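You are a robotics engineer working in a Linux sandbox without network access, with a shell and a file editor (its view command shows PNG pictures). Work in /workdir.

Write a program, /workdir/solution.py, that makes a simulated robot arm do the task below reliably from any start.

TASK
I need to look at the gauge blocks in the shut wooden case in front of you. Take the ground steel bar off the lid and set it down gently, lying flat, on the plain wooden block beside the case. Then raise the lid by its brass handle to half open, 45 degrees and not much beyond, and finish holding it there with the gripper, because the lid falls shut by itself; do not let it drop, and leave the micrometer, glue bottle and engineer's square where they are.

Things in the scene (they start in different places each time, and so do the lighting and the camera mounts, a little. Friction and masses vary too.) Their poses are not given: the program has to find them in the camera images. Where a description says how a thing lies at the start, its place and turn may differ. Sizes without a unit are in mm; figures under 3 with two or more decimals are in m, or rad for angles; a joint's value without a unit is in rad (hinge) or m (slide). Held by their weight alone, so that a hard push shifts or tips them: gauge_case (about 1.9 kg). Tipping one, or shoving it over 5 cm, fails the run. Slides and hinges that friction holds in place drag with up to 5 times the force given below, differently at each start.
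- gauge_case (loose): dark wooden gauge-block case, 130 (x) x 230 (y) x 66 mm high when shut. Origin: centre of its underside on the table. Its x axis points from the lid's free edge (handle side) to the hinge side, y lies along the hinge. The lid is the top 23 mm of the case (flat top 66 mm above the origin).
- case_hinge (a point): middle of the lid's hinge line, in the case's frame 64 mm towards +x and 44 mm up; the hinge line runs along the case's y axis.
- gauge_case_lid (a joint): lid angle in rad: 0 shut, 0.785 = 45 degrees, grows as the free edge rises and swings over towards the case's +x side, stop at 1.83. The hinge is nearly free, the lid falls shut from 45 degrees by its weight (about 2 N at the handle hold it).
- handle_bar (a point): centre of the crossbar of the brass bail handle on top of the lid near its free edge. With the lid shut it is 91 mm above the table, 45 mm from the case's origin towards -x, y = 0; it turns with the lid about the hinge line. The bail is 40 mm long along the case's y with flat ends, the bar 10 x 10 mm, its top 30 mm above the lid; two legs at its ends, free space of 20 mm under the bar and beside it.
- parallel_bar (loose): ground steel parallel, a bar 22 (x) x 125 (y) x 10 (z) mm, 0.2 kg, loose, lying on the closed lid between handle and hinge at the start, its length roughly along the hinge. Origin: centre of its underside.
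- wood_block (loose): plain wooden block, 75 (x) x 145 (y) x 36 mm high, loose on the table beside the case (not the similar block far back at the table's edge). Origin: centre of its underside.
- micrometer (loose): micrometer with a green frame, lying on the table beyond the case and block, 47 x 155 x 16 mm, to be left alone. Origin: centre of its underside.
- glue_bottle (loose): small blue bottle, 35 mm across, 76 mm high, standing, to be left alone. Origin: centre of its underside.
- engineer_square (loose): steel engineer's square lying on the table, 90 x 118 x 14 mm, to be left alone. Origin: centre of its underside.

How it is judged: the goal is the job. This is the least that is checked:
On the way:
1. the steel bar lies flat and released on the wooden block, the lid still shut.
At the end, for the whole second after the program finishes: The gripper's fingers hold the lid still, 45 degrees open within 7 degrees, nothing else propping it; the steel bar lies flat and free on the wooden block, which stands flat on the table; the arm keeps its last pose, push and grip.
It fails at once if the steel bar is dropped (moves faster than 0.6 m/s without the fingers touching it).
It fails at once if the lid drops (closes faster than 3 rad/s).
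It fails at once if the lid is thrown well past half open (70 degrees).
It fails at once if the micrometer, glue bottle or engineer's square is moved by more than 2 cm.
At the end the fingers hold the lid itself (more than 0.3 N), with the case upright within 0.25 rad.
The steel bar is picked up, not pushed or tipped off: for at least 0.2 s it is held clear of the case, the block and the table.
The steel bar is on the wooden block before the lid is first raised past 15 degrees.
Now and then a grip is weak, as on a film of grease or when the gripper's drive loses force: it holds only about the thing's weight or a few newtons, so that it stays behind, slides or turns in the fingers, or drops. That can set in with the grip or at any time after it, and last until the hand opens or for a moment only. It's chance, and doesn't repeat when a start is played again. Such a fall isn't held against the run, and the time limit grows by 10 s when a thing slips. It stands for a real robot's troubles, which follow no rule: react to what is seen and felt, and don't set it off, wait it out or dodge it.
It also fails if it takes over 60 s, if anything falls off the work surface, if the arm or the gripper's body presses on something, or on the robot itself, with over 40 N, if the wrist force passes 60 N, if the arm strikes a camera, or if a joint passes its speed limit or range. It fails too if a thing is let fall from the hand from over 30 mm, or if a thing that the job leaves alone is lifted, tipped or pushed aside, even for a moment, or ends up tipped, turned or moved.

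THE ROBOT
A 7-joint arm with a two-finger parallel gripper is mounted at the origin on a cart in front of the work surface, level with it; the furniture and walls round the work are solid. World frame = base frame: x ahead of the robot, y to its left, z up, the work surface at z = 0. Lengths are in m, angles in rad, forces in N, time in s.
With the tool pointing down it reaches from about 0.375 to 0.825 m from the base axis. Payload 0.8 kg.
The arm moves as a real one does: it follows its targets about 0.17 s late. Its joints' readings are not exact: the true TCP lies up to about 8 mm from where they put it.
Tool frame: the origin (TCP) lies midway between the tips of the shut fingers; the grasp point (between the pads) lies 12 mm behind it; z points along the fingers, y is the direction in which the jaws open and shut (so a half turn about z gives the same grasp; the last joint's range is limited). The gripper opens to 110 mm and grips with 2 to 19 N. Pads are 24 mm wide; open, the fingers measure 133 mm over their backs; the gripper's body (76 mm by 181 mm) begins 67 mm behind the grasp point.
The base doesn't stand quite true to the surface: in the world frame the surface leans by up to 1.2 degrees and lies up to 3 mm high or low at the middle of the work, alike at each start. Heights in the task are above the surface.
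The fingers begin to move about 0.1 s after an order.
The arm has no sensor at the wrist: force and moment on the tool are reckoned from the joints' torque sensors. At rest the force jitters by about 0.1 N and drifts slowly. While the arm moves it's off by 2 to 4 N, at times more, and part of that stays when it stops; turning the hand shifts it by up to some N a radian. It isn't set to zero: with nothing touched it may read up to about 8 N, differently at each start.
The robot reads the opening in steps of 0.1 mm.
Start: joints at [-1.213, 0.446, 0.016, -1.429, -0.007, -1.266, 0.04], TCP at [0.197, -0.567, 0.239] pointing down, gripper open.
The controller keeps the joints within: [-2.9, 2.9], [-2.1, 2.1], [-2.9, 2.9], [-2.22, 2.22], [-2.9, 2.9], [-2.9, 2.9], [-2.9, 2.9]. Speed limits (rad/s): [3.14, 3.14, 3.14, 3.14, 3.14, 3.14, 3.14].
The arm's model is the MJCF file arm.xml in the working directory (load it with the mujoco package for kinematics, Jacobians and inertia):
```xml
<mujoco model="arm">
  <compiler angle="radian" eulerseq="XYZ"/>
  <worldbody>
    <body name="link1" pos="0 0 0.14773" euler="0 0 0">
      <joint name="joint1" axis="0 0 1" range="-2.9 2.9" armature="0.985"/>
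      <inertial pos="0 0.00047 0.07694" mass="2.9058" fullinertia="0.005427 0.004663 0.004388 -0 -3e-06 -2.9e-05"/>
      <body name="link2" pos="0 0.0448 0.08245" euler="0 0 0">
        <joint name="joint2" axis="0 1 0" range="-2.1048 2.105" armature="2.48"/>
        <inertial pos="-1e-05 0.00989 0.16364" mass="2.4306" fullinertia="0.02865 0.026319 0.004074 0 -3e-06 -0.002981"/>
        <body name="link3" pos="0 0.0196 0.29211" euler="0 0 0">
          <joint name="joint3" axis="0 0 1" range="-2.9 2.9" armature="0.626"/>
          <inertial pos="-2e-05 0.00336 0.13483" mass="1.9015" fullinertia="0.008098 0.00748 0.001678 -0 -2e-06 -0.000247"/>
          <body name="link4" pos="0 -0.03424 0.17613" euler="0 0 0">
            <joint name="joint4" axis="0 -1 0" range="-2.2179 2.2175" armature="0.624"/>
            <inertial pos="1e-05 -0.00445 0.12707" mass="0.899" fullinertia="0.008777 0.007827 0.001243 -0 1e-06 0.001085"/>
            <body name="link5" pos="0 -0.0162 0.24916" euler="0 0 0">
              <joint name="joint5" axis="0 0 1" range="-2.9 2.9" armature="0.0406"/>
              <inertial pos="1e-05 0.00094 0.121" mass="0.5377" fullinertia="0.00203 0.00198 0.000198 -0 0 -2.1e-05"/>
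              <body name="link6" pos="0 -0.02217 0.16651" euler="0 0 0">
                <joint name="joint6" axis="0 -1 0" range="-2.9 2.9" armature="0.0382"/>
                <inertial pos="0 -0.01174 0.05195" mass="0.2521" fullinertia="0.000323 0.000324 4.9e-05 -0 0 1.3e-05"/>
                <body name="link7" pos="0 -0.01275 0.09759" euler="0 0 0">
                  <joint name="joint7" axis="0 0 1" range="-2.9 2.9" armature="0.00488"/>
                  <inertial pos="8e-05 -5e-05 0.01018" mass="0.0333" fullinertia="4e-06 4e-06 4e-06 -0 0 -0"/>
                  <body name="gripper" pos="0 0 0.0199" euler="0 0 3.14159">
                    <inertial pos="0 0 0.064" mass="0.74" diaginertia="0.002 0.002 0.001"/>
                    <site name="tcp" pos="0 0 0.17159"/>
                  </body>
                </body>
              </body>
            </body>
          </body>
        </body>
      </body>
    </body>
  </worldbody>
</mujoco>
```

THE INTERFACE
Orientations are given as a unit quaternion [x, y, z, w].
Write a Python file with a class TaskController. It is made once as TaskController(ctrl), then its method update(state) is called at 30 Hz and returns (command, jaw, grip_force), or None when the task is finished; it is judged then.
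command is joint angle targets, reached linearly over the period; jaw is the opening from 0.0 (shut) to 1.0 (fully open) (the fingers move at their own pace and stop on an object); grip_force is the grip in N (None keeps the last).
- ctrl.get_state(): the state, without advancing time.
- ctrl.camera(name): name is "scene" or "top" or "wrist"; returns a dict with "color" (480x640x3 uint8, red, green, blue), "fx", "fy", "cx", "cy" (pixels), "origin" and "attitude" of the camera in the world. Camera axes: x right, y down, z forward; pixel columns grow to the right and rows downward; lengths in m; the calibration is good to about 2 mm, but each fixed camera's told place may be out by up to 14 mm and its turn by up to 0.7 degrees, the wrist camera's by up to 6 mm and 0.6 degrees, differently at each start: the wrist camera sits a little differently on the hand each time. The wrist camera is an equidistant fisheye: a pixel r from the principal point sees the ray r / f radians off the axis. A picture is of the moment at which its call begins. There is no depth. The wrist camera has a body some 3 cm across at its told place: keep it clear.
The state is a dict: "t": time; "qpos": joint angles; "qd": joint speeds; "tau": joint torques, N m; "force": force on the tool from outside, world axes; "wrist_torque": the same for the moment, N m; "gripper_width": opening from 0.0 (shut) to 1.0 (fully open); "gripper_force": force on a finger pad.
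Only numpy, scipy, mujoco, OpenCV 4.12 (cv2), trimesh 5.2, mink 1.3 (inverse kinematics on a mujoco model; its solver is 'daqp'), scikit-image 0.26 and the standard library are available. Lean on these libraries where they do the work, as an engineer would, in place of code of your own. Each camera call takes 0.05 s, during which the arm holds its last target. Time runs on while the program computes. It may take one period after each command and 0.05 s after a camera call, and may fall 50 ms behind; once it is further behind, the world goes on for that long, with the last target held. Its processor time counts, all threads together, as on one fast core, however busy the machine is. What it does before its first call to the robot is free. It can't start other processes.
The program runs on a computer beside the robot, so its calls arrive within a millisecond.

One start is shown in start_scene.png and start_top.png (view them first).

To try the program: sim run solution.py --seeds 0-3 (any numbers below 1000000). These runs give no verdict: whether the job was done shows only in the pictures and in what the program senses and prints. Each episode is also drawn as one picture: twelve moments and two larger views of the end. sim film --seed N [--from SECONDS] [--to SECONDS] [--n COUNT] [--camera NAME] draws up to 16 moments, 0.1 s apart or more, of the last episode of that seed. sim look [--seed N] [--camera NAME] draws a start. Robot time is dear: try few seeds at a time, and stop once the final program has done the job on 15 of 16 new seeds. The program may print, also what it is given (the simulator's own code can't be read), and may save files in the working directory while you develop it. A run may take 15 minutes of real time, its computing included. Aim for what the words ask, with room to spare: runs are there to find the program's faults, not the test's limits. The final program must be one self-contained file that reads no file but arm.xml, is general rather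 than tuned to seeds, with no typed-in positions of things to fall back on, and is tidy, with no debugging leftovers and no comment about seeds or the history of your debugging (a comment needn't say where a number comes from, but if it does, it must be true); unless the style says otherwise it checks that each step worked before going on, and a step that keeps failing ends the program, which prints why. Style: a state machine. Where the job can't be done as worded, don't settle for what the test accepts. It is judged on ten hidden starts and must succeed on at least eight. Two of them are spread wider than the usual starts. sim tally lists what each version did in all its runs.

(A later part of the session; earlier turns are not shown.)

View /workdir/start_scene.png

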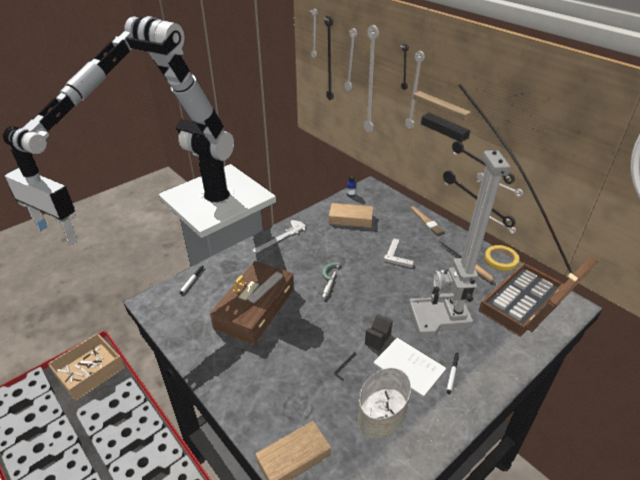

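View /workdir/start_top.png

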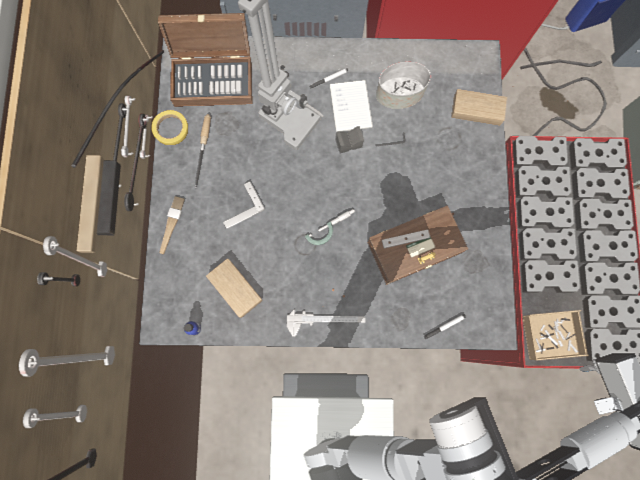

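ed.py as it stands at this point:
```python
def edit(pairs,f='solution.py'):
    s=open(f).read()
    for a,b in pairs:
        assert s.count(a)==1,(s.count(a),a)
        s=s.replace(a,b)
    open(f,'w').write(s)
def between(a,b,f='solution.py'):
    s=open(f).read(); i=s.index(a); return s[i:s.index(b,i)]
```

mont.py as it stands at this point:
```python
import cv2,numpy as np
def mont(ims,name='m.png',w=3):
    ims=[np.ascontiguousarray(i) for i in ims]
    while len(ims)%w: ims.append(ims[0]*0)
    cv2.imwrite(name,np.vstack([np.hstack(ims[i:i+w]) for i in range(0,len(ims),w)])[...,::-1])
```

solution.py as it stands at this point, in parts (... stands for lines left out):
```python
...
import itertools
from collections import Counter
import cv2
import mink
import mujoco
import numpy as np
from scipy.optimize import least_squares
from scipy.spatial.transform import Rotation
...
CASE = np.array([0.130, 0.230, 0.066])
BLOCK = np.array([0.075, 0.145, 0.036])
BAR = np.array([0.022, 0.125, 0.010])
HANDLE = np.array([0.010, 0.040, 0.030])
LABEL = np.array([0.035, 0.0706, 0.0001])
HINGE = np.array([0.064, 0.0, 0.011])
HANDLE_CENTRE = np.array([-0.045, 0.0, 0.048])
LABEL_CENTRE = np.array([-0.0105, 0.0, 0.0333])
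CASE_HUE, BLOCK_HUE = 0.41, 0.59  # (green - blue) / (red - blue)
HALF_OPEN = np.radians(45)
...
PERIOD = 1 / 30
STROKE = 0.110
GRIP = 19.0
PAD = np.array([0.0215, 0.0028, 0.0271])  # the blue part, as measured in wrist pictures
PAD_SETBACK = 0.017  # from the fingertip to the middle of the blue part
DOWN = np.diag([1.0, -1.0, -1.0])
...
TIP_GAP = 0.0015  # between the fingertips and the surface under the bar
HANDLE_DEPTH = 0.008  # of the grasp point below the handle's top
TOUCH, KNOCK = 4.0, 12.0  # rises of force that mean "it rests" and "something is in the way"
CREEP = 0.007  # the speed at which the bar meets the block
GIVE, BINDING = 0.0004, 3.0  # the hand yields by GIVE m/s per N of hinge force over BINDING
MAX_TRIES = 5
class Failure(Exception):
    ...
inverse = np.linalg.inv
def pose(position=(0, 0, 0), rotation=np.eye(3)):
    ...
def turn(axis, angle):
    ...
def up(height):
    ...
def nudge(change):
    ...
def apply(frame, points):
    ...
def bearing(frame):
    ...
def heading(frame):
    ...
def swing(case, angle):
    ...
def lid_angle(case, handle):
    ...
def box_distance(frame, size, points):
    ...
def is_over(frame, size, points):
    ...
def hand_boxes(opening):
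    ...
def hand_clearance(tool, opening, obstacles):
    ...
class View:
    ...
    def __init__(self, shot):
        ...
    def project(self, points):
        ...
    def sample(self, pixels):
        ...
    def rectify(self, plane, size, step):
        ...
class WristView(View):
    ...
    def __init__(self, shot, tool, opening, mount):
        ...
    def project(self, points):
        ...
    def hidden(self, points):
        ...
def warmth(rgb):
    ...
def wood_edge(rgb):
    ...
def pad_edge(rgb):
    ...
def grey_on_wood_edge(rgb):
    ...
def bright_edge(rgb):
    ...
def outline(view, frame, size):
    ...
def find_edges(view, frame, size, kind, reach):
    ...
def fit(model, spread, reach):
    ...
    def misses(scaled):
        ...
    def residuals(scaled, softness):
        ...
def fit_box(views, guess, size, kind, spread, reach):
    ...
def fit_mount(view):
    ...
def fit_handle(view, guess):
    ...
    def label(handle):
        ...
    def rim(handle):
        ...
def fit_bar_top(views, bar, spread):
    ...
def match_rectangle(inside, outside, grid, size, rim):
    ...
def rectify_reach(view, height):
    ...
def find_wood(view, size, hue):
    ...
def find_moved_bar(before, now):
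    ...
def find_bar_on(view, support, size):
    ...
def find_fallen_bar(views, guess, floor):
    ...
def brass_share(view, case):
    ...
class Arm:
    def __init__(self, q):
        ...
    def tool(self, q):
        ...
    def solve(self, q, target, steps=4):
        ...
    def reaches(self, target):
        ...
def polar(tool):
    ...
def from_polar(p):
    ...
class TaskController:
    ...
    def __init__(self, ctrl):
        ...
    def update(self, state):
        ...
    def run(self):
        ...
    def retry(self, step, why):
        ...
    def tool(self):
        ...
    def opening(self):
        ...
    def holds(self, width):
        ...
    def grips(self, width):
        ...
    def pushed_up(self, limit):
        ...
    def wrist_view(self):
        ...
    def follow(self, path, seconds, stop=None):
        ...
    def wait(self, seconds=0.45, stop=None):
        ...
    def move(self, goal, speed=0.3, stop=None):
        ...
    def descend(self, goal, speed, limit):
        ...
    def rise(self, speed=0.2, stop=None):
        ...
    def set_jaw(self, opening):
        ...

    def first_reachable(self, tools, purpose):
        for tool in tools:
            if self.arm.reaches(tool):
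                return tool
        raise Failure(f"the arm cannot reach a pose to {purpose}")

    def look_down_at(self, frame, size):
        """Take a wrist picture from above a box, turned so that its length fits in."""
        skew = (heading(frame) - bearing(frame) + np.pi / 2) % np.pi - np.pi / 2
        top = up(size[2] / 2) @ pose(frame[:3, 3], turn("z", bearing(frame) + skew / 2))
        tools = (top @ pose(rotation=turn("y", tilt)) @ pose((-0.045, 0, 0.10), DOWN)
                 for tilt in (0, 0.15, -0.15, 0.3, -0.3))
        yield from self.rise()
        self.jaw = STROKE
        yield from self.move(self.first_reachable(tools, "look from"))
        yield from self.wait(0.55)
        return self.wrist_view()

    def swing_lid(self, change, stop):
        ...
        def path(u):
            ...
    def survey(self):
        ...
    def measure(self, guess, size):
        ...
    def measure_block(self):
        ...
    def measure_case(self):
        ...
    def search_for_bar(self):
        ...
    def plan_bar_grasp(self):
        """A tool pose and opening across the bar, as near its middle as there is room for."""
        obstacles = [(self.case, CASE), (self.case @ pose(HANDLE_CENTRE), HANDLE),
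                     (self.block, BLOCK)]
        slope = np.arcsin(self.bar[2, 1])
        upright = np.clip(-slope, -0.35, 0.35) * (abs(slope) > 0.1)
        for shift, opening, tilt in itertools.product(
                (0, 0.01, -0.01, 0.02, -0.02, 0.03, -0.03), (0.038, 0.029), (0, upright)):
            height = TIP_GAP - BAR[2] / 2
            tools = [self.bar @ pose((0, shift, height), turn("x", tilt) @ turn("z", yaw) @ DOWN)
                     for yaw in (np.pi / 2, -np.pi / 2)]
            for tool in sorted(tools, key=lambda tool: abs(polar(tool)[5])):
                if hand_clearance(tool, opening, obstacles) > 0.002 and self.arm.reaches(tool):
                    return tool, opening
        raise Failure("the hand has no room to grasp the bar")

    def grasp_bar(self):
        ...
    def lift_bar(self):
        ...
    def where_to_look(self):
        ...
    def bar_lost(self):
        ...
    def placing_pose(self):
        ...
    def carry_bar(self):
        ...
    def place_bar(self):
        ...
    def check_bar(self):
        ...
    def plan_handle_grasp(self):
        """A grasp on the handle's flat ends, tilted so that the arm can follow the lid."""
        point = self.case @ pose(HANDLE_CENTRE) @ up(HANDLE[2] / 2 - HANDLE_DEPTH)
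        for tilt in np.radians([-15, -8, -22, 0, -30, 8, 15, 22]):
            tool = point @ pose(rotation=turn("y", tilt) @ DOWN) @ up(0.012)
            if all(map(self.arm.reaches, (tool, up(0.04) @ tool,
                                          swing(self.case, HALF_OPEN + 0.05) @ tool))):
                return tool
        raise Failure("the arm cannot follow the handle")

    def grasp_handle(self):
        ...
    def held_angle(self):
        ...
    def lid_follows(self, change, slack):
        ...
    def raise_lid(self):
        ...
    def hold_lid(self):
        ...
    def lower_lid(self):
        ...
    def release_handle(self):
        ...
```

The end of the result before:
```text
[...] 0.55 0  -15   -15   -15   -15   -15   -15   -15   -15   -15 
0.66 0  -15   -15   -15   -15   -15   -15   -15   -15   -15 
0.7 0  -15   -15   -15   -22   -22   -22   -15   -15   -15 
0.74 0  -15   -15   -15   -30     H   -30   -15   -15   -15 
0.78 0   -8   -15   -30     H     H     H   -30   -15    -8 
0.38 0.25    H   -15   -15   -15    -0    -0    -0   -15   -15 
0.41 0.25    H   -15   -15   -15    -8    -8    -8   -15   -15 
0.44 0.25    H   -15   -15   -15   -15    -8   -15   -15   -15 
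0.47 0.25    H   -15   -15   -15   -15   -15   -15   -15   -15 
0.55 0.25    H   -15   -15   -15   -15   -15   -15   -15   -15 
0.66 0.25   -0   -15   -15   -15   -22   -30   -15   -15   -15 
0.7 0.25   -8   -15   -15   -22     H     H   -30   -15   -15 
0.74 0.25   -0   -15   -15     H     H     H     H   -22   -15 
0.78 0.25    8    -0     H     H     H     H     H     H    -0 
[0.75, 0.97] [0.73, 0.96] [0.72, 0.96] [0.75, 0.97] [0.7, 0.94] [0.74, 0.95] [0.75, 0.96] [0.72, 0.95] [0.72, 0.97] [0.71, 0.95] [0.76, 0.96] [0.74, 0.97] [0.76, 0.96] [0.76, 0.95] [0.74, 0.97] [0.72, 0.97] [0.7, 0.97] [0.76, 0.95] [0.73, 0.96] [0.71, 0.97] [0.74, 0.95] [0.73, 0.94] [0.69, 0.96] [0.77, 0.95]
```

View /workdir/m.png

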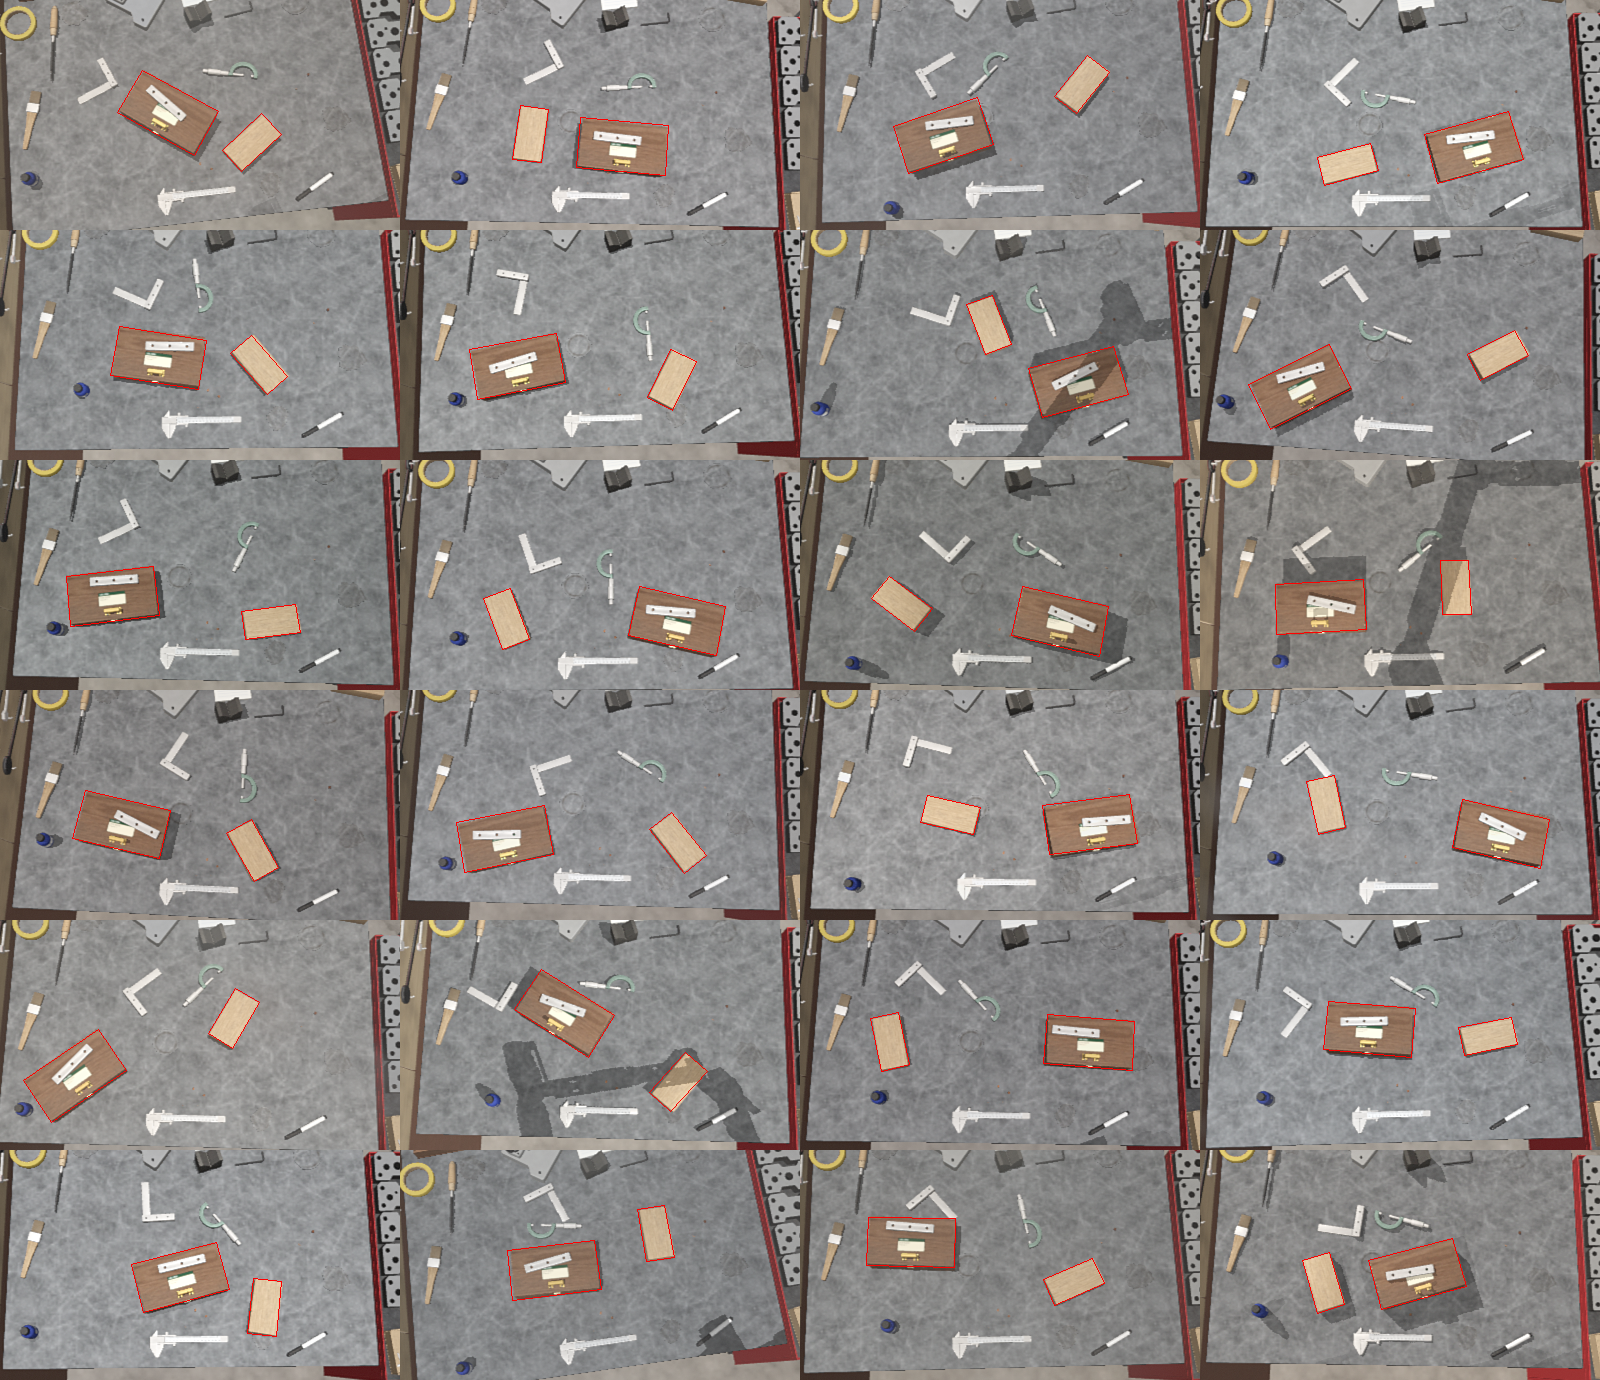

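```bash
cd /workdir; cat > e7.py <<'E'
from ed import *
edit([
("[-15, -8, -22, 0, -30, 8, 15, 22]","[-15, -8, -22, 0, -30, 8, -38, 15, 22]"),
("""        for shift, opening, tilt in itertools.product(
                (0, 0.01, -0.01, 0.02, -0.02, 0.03, -0.03), (0.038, 0.029), (0, upright)):
            height = TIP_GAP - BAR[2] / 2
""","""        height = TIP_GAP - BAR[2] / 2
        shifts = sorted(np.linspace(-0.04, 0.04, 9), key=abs)
        for shift, opening, tilt in itertools.product(shifts, (0.038, 0.029), (0, upright)):
"""),
("    def look_down_at","    def look_down_at"),
])
E
python e7.py; awk 'length>100' solution.py; sed -n '1,52p;335,720p' solution.py
```

```bash
cd /workdir; sim run solution.py --seeds 200-207
```

```text
"""Move the steel bar from the gauge case to the wooden block, then hold the lid half open.

The top camera finds the case and the block roughly. The wrist camera, calibrated on the
gripper's own blue pads, measures them by fitting the outlines of boxes to colour edges.
Poses are 4 x 4 matrices; a thing's frame is at the centre of its box. Units: m, rad, N, s.
"""
import itertools
from collections import Counter

import cv2
import mink
import mujoco
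import numpy as np
from scipy.optimize import least_squares
from scipy.spatial.transform import Rotation

cv2.setNumThreads(1)

# The things' sizes, and places in the case's frame. The label was measured in wrist pictures.
CASE = np.array([0.130, 0.230, 0.066])
BLOCK = np.array([0.075, 0.145, 0.036])
BAR = np.array([0.022, 0.125, 0.010])
HANDLE = np.array([0.010, 0.040, 0.030])
LABEL = np.array([0.035, 0.0706, 0.0001])
HINGE = np.array([0.064, 0.0, 0.011])
HANDLE_CENTRE = np.array([-0.045, 0.0, 0.048])
LABEL_CENTRE = np.array([-0.0105, 0.0, 0.0333])
CASE_HUE, BLOCK_HUE = 0.41, 0.59  # (green - blue) / (red - blue)
HALF_OPEN = np.radians(45)

# The robot.
PERIOD = 1 / 30
STROKE = 0.110
GRIP = 19.0
PAD = np.array([0.0215, 0.0028, 0.0271])  # the blue part, as measured in wrist pictures
PAD_SETBACK = 0.017  # from the fingertip to the middle of the blue part
DOWN = np.diag([1.0, -1.0, -1.0])

# The method.
TIP_GAP = 0.0015  # between the fingertips and the surface under the bar
HANDLE_DEPTH = 0.008  # of the grasp point below the handle's top
TOUCH, KNOCK = 4.0, 12.0  # rises of force that mean "it rests" and "something is in the way"
CREEP = 0.007  # the speed at which the bar meets the block
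GIVE, BINDING = 0.0004, 3.0  # the hand yields by GIVE m/s per N of hinge force over BINDING
MAX_TRIES = 5


class Failure(Exception):
    """The job cannot go on."""


# ---------------------------------------------------------------- geometry
    hues = (rgb[..., 1] - rgb[..., 2]) / np.maximum(rgb[..., 0] - rgb[..., 2], 1)
    found, score = match_rectangle(wood & (abs(hues - hue) < 0.11), ~wood, grid, size, 0.03)
    return plane @ found @ up(-size[2] / 2), score


def find_moved_bar(before, now):
    """A bar-shaped patch that has become brighter between two pictures from above."""
    plane, old, grid = rectify_reach(before, BLOCK[2] / 2)
    gain = np.log((rectify_reach(now, BLOCK[2] / 2)[1][..., 2] + 5) / (old[..., 2] + 5))
    new = gain - np.median(gain) > 0.15
    found, score = match_rectangle(new, ~new, grid, BAR, 0.012)
    return plane @ found, score


def find_bar_on(view, support, size):
    """The bar, if it lies flat on top of a wooden box."""
    plane = support @ up(size[2] / 2 + BAR[2])
    rgb, grid = view.rectify(plane, size + 0.12, 0.002)
    on_top = np.all(abs(grid[..., :2]) < size[:2] / 2 - 0.006, axis=2)
    grey_below = np.percentile(warmth(rgb)[on_top], 60) - 0.1
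    wood = warmth(rgb) > grey_below
    found, _ = match_rectangle(np.where(on_top, ~wood, 0.5), np.where(on_top, wood, 0.5),
                               grid, BAR, 0.008)
    bar, share = fit_box([view], plane @ found @ up(-BAR[2] / 2), BAR, grey_on_wood_edge,
                         [0.01, 0.01, 1e-4, 1e-3, 1e-3, 0.1], 12)
    face, _ = view.rectify(bar @ up(BAR[2] / 2), BAR - 0.003, 0.001)
    is_bar = share > 0.45 and np.mean(warmth(face) < grey_below) > 0.85  # the label is too short
    return bar if is_bar and is_over(support, size, bar[:3, 3]) else None


def find_fallen_bar(views, guess, floor):
    """The bar near a guess, lying on the floor or leaning with one end on it."""
    fits = []
    for slope in (0, 0.3, -0.3, 0.6, -0.6):
        start = guess @ pose(rotation=turn("x", slope))
        start[2, 3] = floor + BAR[2] / 2 + BAR[1] / 2 * abs(np.sin(slope))
        fits.append(fit_bar_top(views, start, [0.01, 0.01, 0.005, 0.1, 0.02, 0.1]))
    bar, share = max(fits, key=lambda result: result[1])
    return bar if share > 0.55 else None


def brass_share(view, case):
    """How much of the place where the handle's top belongs is warmer in colour than the lid."""
    lid, _ = view.rectify(case @ up(CASE[2] / 2), CASE, 0.004)
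    top, _ = view.rectify(case @ pose(HANDLE_CENTRE) @ up(HANDLE[2] / 2), 0.8 * HANDLE, 0.001)
    return np.mean(warmth(top[..., [1, 1, 2]]) > np.median(warmth(lid[..., [1, 1, 2]])) + 0.06)


# ---------------------------------------------------------------- kinematics

class Arm:
    def __init__(self, q):
        model = mujoco.MjModel.from_xml_path("arm.xml")
        self.joints = mink.Configuration(model, q)
        self.task = mink.FrameTask("tcp", "site", position_cost=1.0, orientation_cost=0.3)
        self.posture = mink.PostureTask(model, 0.002 * np.array([0, 0, 1, 0, 1, 0, 0]))
        self.posture.set_target(np.zeros(7))
        self.limits = [mink.ConfigurationLimit(model, min_distance_from_limits=0.04)]

    def tool(self, q):
        self.joints.update(q)
        return self.joints.get_transform_frame_to_world("tcp", "site").as_matrix()

    def solve(self, q, target, steps=4):
        """Joint angles nearer to a tool pose; no joint turns more than 0.02 rad in a step."""
        self.joints.update(q)
        self.task.set_target(mink.SE3.from_matrix(target))
        for _ in range(steps):
            move = mink.solve_ik(self.joints, [self.task, self.posture], 1.0, "daqp",
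                                 damping=1e-4, limits=self.limits)
            self.joints.integrate_inplace(move, 0.02 / max(abs(move).max(), 0.02))
        return self.joints.q

    def reaches(self, target):
        yaw = polar(target)[5]
        q = self.solve(np.array([bearing(target), 0.45, 0, -1.6, 0, -1.1,
                                 np.clip(-yaw, -2.8, 2.8)]), target, 90)
        error = abs(self.tool(q) - target).max()
        return error < 0.001 and -2.16 < q[3] < -0.45 and abs(q[6]) < 2.7


def polar(tool):
    """Bearing, radius and height of a tool pose, and its rotation from facing outward and down."""
    angle = bearing(tool)
    rotation = Rotation.from_matrix(turn("z", -angle) @ tool[:3, :3] @ DOWN).as_rotvec()
    return np.array([angle, np.hypot(*tool[:2, 3]), tool[2, 3], *rotation])


def from_polar(p):
    return pose(rotation=turn("z", p[0])) @ nudge([p[1], 0, *p[2:]]) @ pose(rotation=DOWN)


# ---------------------------------------------------------------- the state machine

class TaskController:
    """Each state is a generator that yields once a period and returns the next state."""

    def __init__(self, ctrl):
        self.ctrl = ctrl
        self.state = ctrl.get_state()
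        self.command = np.array(self.state["qpos"])
        self.arm = Arm(self.command)
        self.home = self.target = self.arm.tool(self.command)
        self.jaw = STROKE
        self.mount = np.eye(4)
        self.case = self.block = self.bar = None
        self.first_view = self.surveyed_case = None
        self.bar_in_hand = self.handle_in_hand = None
        self.free_force = None
        self.setbacks = Counter()
        self.machine = self.run()

    def update(self, state):
        self.state = state
        try:
            next(self.machine)
        except StopIteration:
            return None
        except Failure as why:
            print(f"Stopped at {state['t']:.1f} s: {why}")
            return None
        self.command = self.arm.solve(self.command, self.target)
        return self.command, self.jaw / STROKE, GRIP

    def run(self):
        step = self.survey
        while step:
            step = yield from step()

    def retry(self, step, why):
        """The state to go on with after a setback, unless that setback keeps coming."""
        self.setbacks[why] += 1
        if self.setbacks[why] >= MAX_TRIES:
            raise Failure(f"{why}, {MAX_TRIES} times")
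        print(f"{self.state['t']:.1f} s: {why}; next: {step.__name__}")
        return step

    # ---- senses

    def tool(self):
        return self.arm.tool(self.state["qpos"])

    def opening(self):
        return self.state["gripper_width"] * STROKE

    def holds(self, width):
        return abs(self.opening() - width) < 0.004

    def grips(self, width):
        return self.holds(width) and self.state["gripper_force"] > 0.9 * GRIP

    def pushed_up(self, limit):
        """A test for the upward force on the tool having risen by the limit from now."""
        zero = self.state["force"][2]
        return lambda: self.state["force"][2] - zero > limit

    def wrist_view(self):
        self.state = self.ctrl.get_state()
        return WristView(self.ctrl.camera("wrist"), self.tool(), self.opening(), self.mount)

    # ---- motions; those that take a stop test give True if it cut them short

    def follow(self, path, seconds, stop=None):
        for u in np.linspace(0, 1, int(seconds / PERIOD) + 2)[1:]:
            if stop and stop():
                return True
            self.target = path(u ** 3 * (10 - 15 * u + 6 * u * u))
            yield
        return False

    def wait(self, seconds=0.45, stop=None):
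        return (yield from self.follow(lambda _: self.target, seconds, stop))

    def move(self, goal, speed=0.3, stop=None):
        a, b = polar(self.target), polar(goal)
        seconds = 0.4 + max(np.linalg.norm(goal[:3, 3] - self.target[:3, 3]) / speed,
                            np.linalg.norm(b[3:] - a[3:]) / 1.2)
        return (yield from self.follow(lambda u: from_polar(a + u * (b - a)), seconds, stop))

    def descend(self, goal, speed, limit):
        """Move down to the goal, but stay where the hand is if it meets the force limit."""
        touched = self.pushed_up(limit)
        met = (yield from self.move(goal, speed, touched)) or (yield from self.wait(0.3, touched))
        if met:
            self.target = self.tool()
        return met

    def rise(self, speed=0.2, stop=None):
        """Go straight up until the fingertips, and a bar in them, would clear the handle."""
        height = self.case[2, 3] + HANDLE_CENTRE[2] + HANDLE[2] / 2 + 0.02 - self.target[2, 3]
        return height > 0 and (yield from self.move(up(height) @ self.target, speed, stop))

    def set_jaw(self, opening):
        """Order an opening and wait until the fingers have stopped."""
        self.jaw = opening
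        yield from self.wait(0.2)
        for _ in range(15):
            before = self.opening()
            yield from self.wait(0.1)
            if abs(self.opening() - before) < 0.0002:
                break

    def first_reachable(self, tools, purpose):
        for tool in tools:
            if self.arm.reaches(tool):
                return tool
        raise Failure(f"the arm cannot reach a pose to {purpose}")

    def look_down_at(self, frame, size):
        """Take a wrist picture from above a box, turned so that its length fits in."""
        skew = (heading(frame) - bearing(frame) + np.pi / 2) % np.pi - np.pi / 2
        top = up(size[2] / 2) @ pose(frame[:3, 3], turn("z", bearing(frame) + skew / 2))
        tools = (top @ pose(rotation=turn("y", tilt)) @ pose((-0.045, 0, 0.10), DOWN)
                 for tilt in (0, 0.15, -0.15, 0.3, -0.3))
        yield from self.rise()
        self.jaw = STROKE
        yield from self.move(self.first_reachable(tools, "look from"))
        yield from self.wait(0.55)
        return self.wrist_view()

    def swing_lid(self, change, stop):
        """Carry the handle round the hinge, turning with it and yielding if the hinge binds."""
        start, shift = self.target, np.zeros(3)

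        def path(u):
            tool = swing(self.case, u * change) @ start
            spoke = (tool @ self.handle_in_hand)[:3, 3] - apply(self.case, HINGE)
            spoke /= np.linalg.norm(spoke)
            force = (self.state["force"] - self.free_force) @ spoke
            shift[:] += spoke * (force - np.clip(force, -BINDING, BINDING)) * GIVE * PERIOD
            return pose(np.clip(shift, -0.004, 0.004)) @ tool

        return ((yield from self.follow(path, 0.6 + abs(change) / 0.4, stop))
                or (yield from self.wait(0.25, stop)))

    # ---- states: finding the things

    def survey(self):
        """Calibrate the wrist camera, and find the case and the block from above."""
        yield
        self.first_view = View(self.ctrl.camera("top"))
        mount, share = fit_mount(self.wrist_view())
        if share < 0.6:
            return self.retry(self.survey, "the wrist camera does not see the pads")
        self.case, case_score = find_wood(self.first_view, CASE, CASE_HUE)
        self.block, block_score = find_wood(self.first_view, BLOCK, BLOCK_HUE)
        if min(case_score, block_score) < 0.35:
            return self.retry(self.survey, "the top camera does not see both case and block")
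        self.mount, self.surveyed_case = mount, self.case
        return self.measure_block

    def measure(self, guess, size):
        """Look at a wooden box. Gives the view, the box's pose, and whether it was seen well."""
        view = yield from self.look_down_at(guess, size)
        level = pose(guess[:3, 3], turn("z", heading(guess)))
        plane = level @ up(size[2] / 2)
        rgb, grid = view.rectify(plane, size + 0.16, 0.004)
        wood = warmth(rgb) > np.percentile(warmth(rgb), 25) + 0.09
        near, _ = match_rectangle(wood, ~wood, grid, size, 0.02)
        frame, share = fit_box([view], level @ near, size, wood_edge,
                               [0.01, 0.01, 0.01, 0.005, 0.005, 0.1], 20)
        return (view, frame, True) if share > 0.5 else (view, guess, False)

    def measure_block(self):
        _, self.block, seen = yield from self.measure(self.block, BLOCK)
        if not seen:
            return self.retry(self.measure_block, "the block's outline is not found")
        return self.measure_case

    def measure_case(self):
        """Measure the case, which way it faces, and the bar on its lid."""
        view, self.case, seen = yield from self.measure(self.case, CASE)
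        if not seen:
            return self.retry(self.measure_case, "the case's outline is not found")
        self.case = max((self.case, self.case @ pose(rotation=turn("z", np.pi))),
                        key=lambda case: brass_share(view, case))
        self.bar = find_bar_on(view, self.case, CASE)
        if self.bar is None:
            return self.retry(self.search_for_bar, "the bar is not on the lid")
        return self.grasp_bar

    def search_for_bar(self):
        """Find a fallen bar by what has changed in the top camera's picture."""
        yield from self.rise()
        yield from self.move(self.home, 0.4)
        yield from self.wait()
        guess, score = find_moved_bar(self.first_view, View(self.ctrl.camera("top")))
        if score < 0.25:
            return self.retry(self.measure_case, "the bar is not on the bench")
        guess[:2, 3] += self.case[:2, 3] - self.surveyed_case[:2, 3]
        views = []
        for side in (-1, 1):
            views.append((yield from self.look_down_at(pose((0, 0.04 * side, 0)) @ guess, BAR)))
        self.bar = None
        for support, size in ((self.case, CASE), (self.block, BLOCK)):
            if is_over(support, size, guess[:3, 3]):
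                self.bar = find_bar_on(views[-1], support, size)
        if self.bar is None:
            x, y, _ = apply(inverse(self.case), guess[:3, 3])
            self.bar = find_fallen_bar(views, guess, apply(self.case, (x, y, -CASE[2] / 2))[2])
        if self.bar is None:
            return self.retry(self.search_for_bar, "the fallen bar does not show a flat side")
        return self.grasp_bar

    # ---- states: moving the bar

    def plan_bar_grasp(self):
        """A tool pose and opening across the bar, as near its middle as there is room for."""
        obstacles = [(self.case, CASE), (self.case @ pose(HANDLE_CENTRE), HANDLE),
                     (self.block, BLOCK)]
        slope = np.arcsin(self.bar[2, 1])
        upright = np.clip(-slope, -0.35, 0.35) * (abs(slope) > 0.1)
        height = TIP_GAP - BAR[2] / 2
        shifts = sorted(np.linspace(-0.04, 0.04, 9), key=abs)
        for shift, opening, tilt in itertools.product(shifts, (0.038, 0.029), (0, upright)):
            tools = [self.bar @ pose((0, shift, height), turn("x", tilt) @ turn("z", yaw) @ DOWN)
                     for yaw in (np.pi / 2, -np.pi / 2)]
            for tool in sorted(tools, key=lambda tool: abs(polar(tool)[5])):
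                if hand_clearance(tool, opening, obstacles) > 0.002 and self.arm.reaches(tool):
                    return tool, opening
        raise Failure("the hand has no room to grasp the bar")

    def grasp_bar(self):
        grasp, opening = self.plan_bar_grasp()
        self.jaw = opening
        yield from self.move(grasp @ up(-0.05))
        yield from self.wait(0.2)
        if (yield from self.descend(grasp, 0.05, KNOCK)):
            return self.retry(self.where_to_look(), "the fingers met something beside the bar")
        yield from self.set_jaw(0)
        if not self.grips(BAR[0]):
            yield from self.set_jaw(opening)
            return self.retry(self.where_to_look(), "the fingers have no firm grip on the bar")
        self.bar_in_hand = inverse(grasp) @ self.bar
        return self.lift_bar

    def lift_bar(self):
        """Lift the bar clear; if the grip weakens, put it back rather than carry it so."""
        grasp = self.target
        if not (yield from self.rise(0.08, lambda: not self.grips(BAR[0]))):
            return self.carry_bar
        self.target = self.tool()
        touched = self.pushed_up(KNOCK)
        yield from self.move(grasp, 0.05, lambda: touched() or not self.holds(BAR[0]))
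        yield from self.wait(0.2)
        if not self.holds(0):
            yield from self.set_jaw(0.03)
        return self.retry(self.where_to_look(), "the grip on the bar gave way")

    def where_to_look(self):
        """The state that looks for the bar on whatever was under it when it was last known."""
        if is_over(self.case, CASE, self.bar[:3, 3]):
            return self.measure_case
        if is_over(self.block, BLOCK, self.bar[:3, 3]):
            return self.check_bar
        return self.search_for_bar

    def bar_lost(self):
        """Keep track of the held bar; True once the fingers have shut on nothing."""
        if self.holds(BAR[0]):
            self.bar = self.tool() @ self.bar_in_hand
        return self.holds(0)

    def placing_pose(self):
        """The tool pose that lays the held bar along the middle of the block."""
        rest = self.block @ up((BLOCK[2] + BAR[2]) / 2)
        tools = [rest @ pose(rotation=turn("z", yaw)) @ inverse(self.bar_in_hand)
                 for yaw in (0, np.pi)]
        tools.sort(key=lambda tool: abs(polar(tool)[5] - polar(self.target)[5]))
        return self.first_reachable(tools, "lay the bar on the block")

    def carry_bar(self):
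        """Bring the bar over the block, and see whether it has shifted in the fingers."""
        place, lost = self.placing_pose(), self.bar_lost
        if ((yield from self.move(up(self.target[2, 3] - place[2, 3]) @ place, 0.25, lost))
                or (yield from self.move(up(0.02) @ place, 0.12, lost))
                or (yield from self.wait(0.25, lost))):
            return self.retry(self.where_to_look(), "the bar slipped from the fingers")
        view = self.wrist_view()
        bar, share = fit_bar_top([view], view.tool @ self.bar_in_hand,
                                 [0.001, 0.003, 0.002, 0.01, 0.001, 0.01])
        if share > 0.6:
            self.bar_in_hand = inverse(view.tool) @ bar
        return self.place_bar

    def place_bar(self):
```

```text
seed 200: ran (30.85 s, 1.12 s of it while the program computed)
  peaks (forces smoothed over 0.04 s; joint_speed as a share of its limit): {'wrist_N': 5.37, 'joint_speed': 0.5}
  printed:
    Done: the bar is on the block, the lid held at 46.5 degrees.
seed 201: ran (29.87 s, 1.0 s of it while the program computed)
  peaks (forces smoothed over 0.04 s; joint_speed as a share of its limit): {'wrist_N': 6.18, 'joint_speed': 0.48}
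  printed:
    Done: the bar is on the block, the lid held at 45.4 degrees.
seed 202: ran (32.06 s, 1.06 s of it while the program computed)
  peaks (forces smoothed over 0.04 s; joint_speed as a share of its limit): {'wrist_N': 9.66, 'joint_speed': 0.53}
  printed:
    Done: the bar is on the block, the lid held at 45.9 degrees.
seed 203: ran (40.98 s, 1.23 s of it while the program computed)
  peaks (forces smoothed over 0.04 s; joint_speed as a share of its limit): {'wrist_N': 7.47, 'joint_speed': 0.51}
  printed:
    12.4 s: the grip on the bar gave way; next: measure_case
    Done: the bar is on the block, the lid held at 45.4 degrees.
seed 204: ran (32.33 s, 1.03 s of it while the program computed)
  peaks (forces smoothed over 0.04 s; joint_speed as a share of its limit): {'wrist_N': 5.52, 'joint_speed': 0.48}
  printed:
    Done: the bar is on the block, the lid held at 45.3 degrees.
seed 205: ran (30.35 s, 1.02 s of it while the program computed)
  peaks (forces smoothed over 0.04 s; joint_speed as a share of its limit): {'wrist_N': 6.16, 'joint_speed': 0.52}
  printed:
    Done: the bar is on the block, the lid held at 45.8 degrees.
seed 206: ran (40.18 s, 1.23 s of it while the program computed)
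  peaks (forces smoothed over 0.04 s; joint_speed as a share of its limit): {'wrist_N': 9.83, 'joint_speed': 0.53}
  printed:
    10.5 s: the fingers have no firm grip on the bar; next: measure_case
    Done: the bar is on the block, the lid held at 45.4 degrees.
seed 207: ran (31.77 s, 0.91 s of it while the program computed)
  peaks (forces smoothed over 0.04 s; joint_speed as a share of its limit): {'wrist_N': 7.71, 'joint_speed': 0.54}
  printed:
    Done: the bar is on the block, the lid held at 45.6 degrees.
seed 200 drawn, picture: /workdir/pics/film_35_200.png
seed 201 drawn, picture: /workdir/pics/film_35_201.png
seed 202 drawn, picture: /workdir/pics/film_35_202.png
seed 203 drawn, picture: /workdir/pics/film_35_203.png
seed 204 drawn, picture: /workdir/pics/film_35_204.png
seed 205 drawn, picture: /workdir/pics/film_35_205.png
seed 206 drawn, picture: /workdir/pics/film_35_206.png
seed 207 drawn, picture: /workdir/pics/film_35_207.png
8 run
```

```bash
cd /workdir; sim run solution.py --seeds 208-215; python -c "
import cv2,numpy as np,glob
from mont import *
ims=[]
for s in range(200,216):
    im=cv2.imread(glob.glob(f'pics/film_*_{s}.png')[0])[675+70:675+330,730:1110]; im=cv2.resize(im,None,fx=1.3,fy=1.3); im=cv2.convertScaleAbs(im,alpha=1.4); cv2.putText(im,str(s),(5,20),0,.7,(0,255,255),2); ims.append(im[...,::-1])
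mont(ims,w=4)"; sim tally
```

View /workdir/m.png

```text
seed 208: ran (30.63 s, 1.0 s of it while the program computed)
  peaks (forces smoothed over 0.04 s; joint_speed as a share of its limit): {'wrist_N': 7.77, 'joint_speed': 0.49}
  printed:
    Done: the bar is on the block, the lid held at 45.5 degrees.
seed 209: ran (31.09 s, 1.06 s of it while the program computed)
  peaks (forces smoothed over 0.04 s; joint_speed as a share of its limit): {'wrist_N': 10.21, 'joint_speed': 0.5}
  printed:
    Done: the bar is on the block, the lid held at 45.6 degrees.
seed 210: ran (31.92 s, 1.02 s of it while the program computed)
  peaks (forces smoothed over 0.04 s; joint_speed as a share of its limit): {'wrist_N': 10.81, 'joint_speed': 0.48}
  printed:
    Done: the bar is on the block, the lid held at 45.4 degrees.
seed 211: ran (30.47 s, 1.03 s of it while the program computed)
  peaks (forces smoothed over 0.04 s; joint_speed as a share of its limit): {'wrist_N': 5.3, 'joint_speed': 0.48}
  printed:
    Done: the bar is on the block, the lid held at 45.2 degrees.
seed 212: ran (31.0 s, 0.93 s of it while the program computed)
  peaks (forces smoothed over 0.04 s; joint_speed as a share of its limit): {'wrist_N': 8.81, 'joint_speed': 0.51}
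  printed:
    Done: the bar is on the block, the lid held at 45.4 degrees.
seed 213: ran (31.87 s, 1.07 s of it while the program computed)
  peaks (forces smoothed over 0.04 s; joint_speed as a share of its limit): {'wrist_N': 10.55, 'joint_speed': 0.5}
  printed:
    Done: the bar is on the block, the lid held at 45.7 degrees.
seed 214: ran (33.07 s, 1.03 s of it while the program computed)
  peaks (forces smoothed over 0.04 s; joint_speed as a share of its limit): {'wrist_N': 7.22, 'joint_speed': 0.55}
  printed:
    Done: the bar is on the block, the lid held at 45.7 degrees.
seed 215: ran (31.68 s, 1.05 s of it while the program computed)
  peaks (forces smoothed over 0.04 s; joint_speed as a share of its limit): {'wrist_N': 7.4, 'joint_speed': 0.54}
  printed:
    Done: the bar is on the block, the lid held at 46.1 degrees.
seed 208 drawn, picture: /workdir/pics/film_43_208.png
seed 209 drawn, picture: /workdir/pics/film_43_209.png
seed 210 drawn, picture: /workdir/pics/film_43_210.png
seed 211 drawn, picture: /workdir/pics/film_43_211.png
seed 212 drawn, picture: /workdir/pics/film_43_212.png
seed 213 drawn, picture: /workdir/pics/film_43_213.png
seed 214 drawn, picture: /workdir/pics/film_43_214.png
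seed 215 drawn, picture: /workdir/pics/film_43_215.png
8 run
version 1, probe0.py: 2 runs, on seeds 0-1; peak wrist force 0 N, highest fall 0 mm, largest shift of a thing to be left alone 0 mm
version 2, probe1.py: 3 runs, on seeds 1-3; peak wrist force 1 N, highest fall 0 mm, largest shift of a thing to be left alone 0 mm
version 3, dev.py: 2 runs, on seeds 3-4; peak wrist force 21 N, highest fall 0 mm, largest shift of a thing to be left alone 0 mm
version 4, dev.py: 4 runs, on seeds 5-8; peak wrist force 14 N, highest fall 0 mm, largest shift of a thing to be left alone 0 mm
version 5, dev.py: 8 runs, on seeds 8-15; peak wrist force 16 N, highest fall 0 mm, largest shift of a thing to be left alone 0 mm
version 6, dev.py: 4 runs, on seeds 16-19; peak wrist force 8 N, highest fall 92 mm, largest shift of a thing to be left alone 0 mm
version 7, dev.py: 4 runs, on seeds 16-19; peak wrist force 10 N, highest fall 82 mm, largest shift of a thing to be left alone 5 mm
version 8, solution.py as it stands: 16 runs, on seeds 200-215; peak wrist force 11 N, highest fall 0 mm, largest shift of a thing to be left alone 0 mm
```

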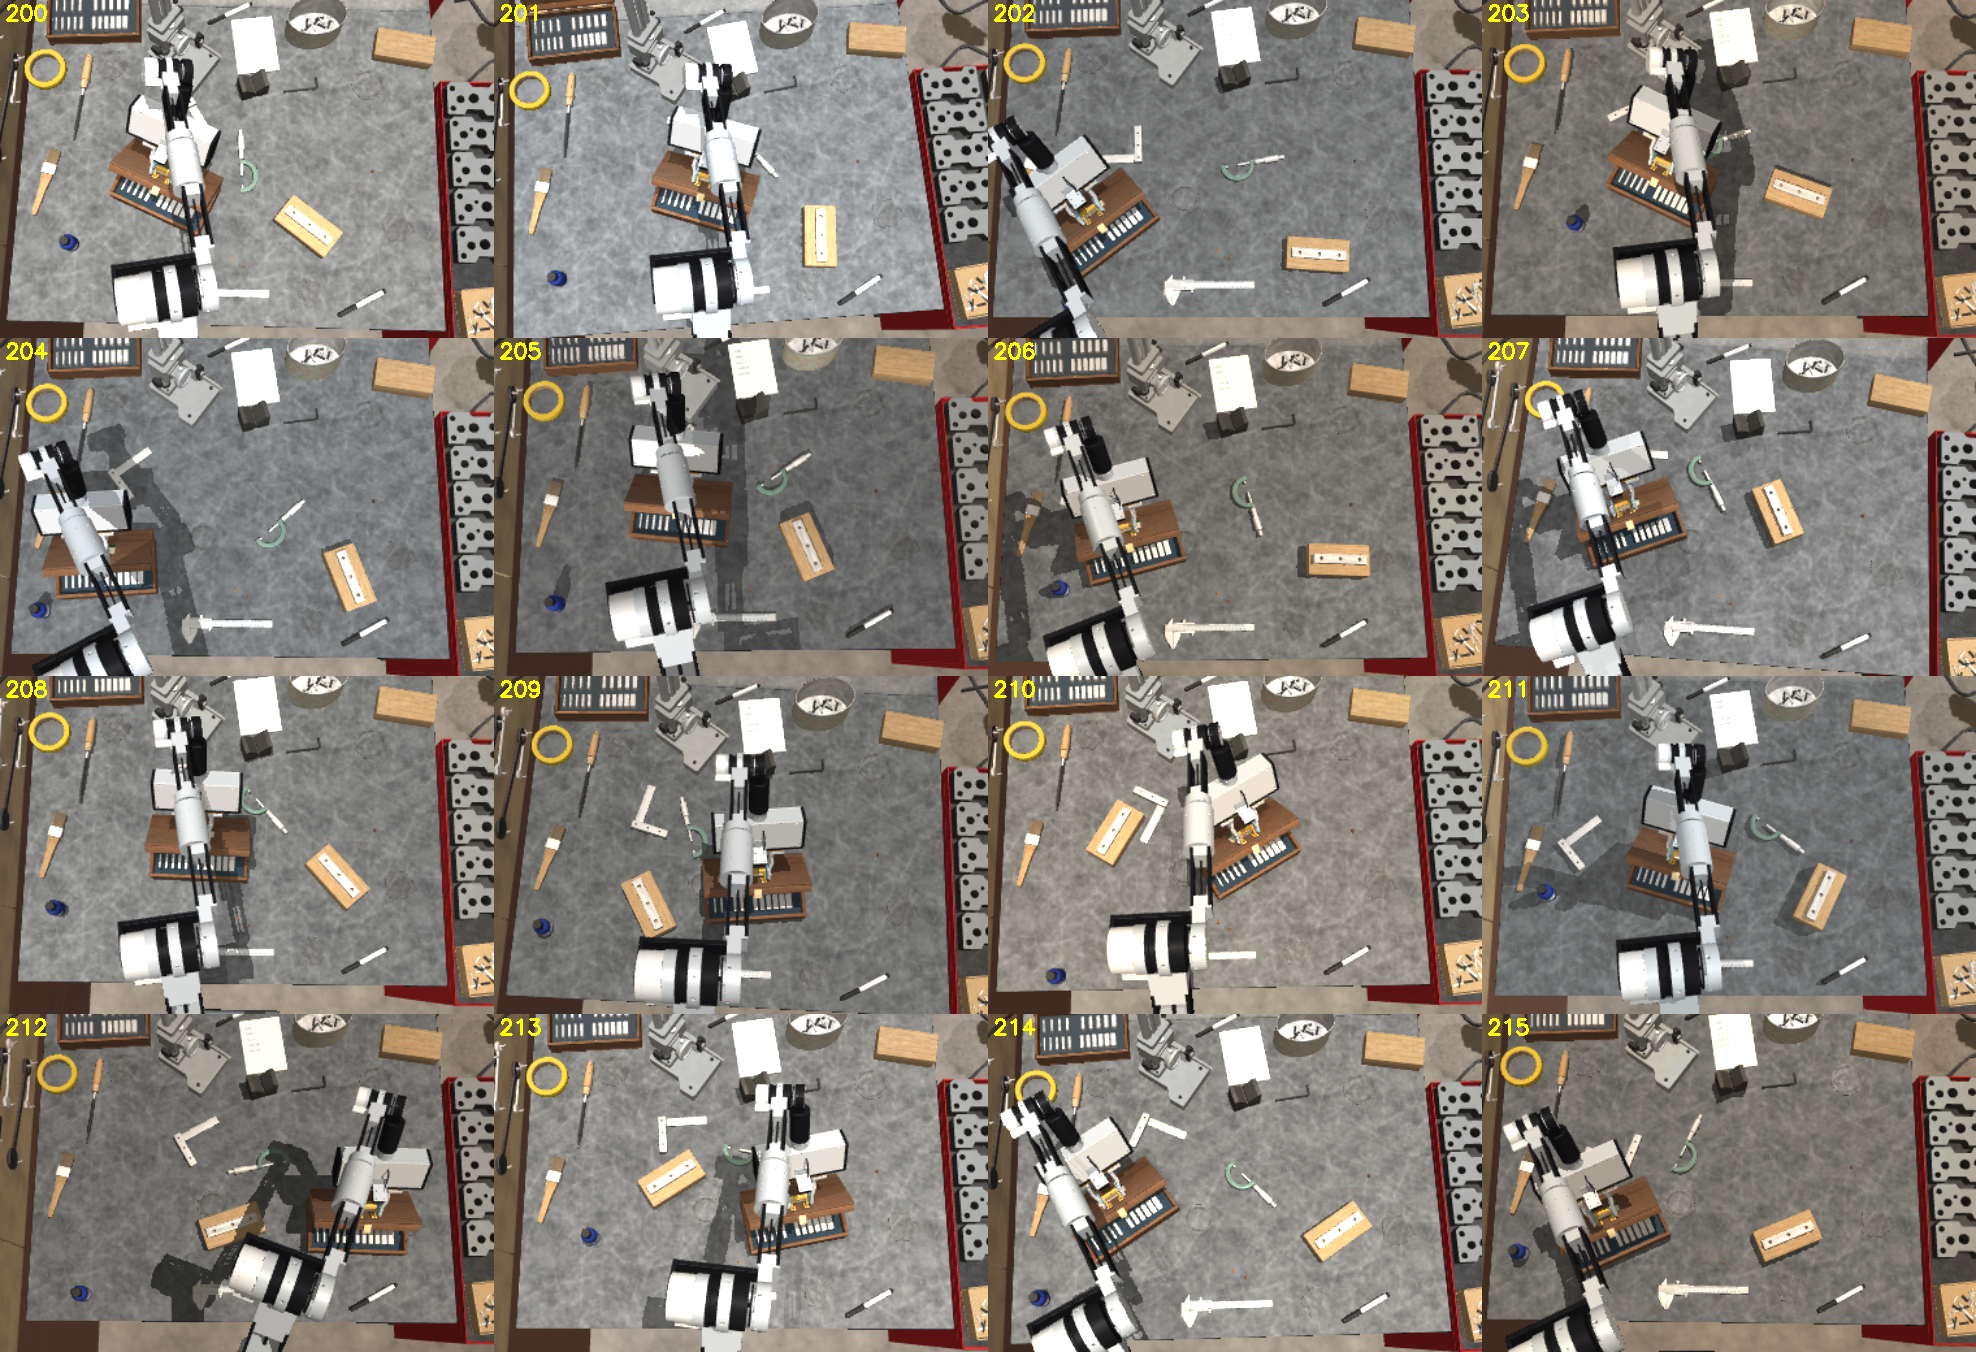

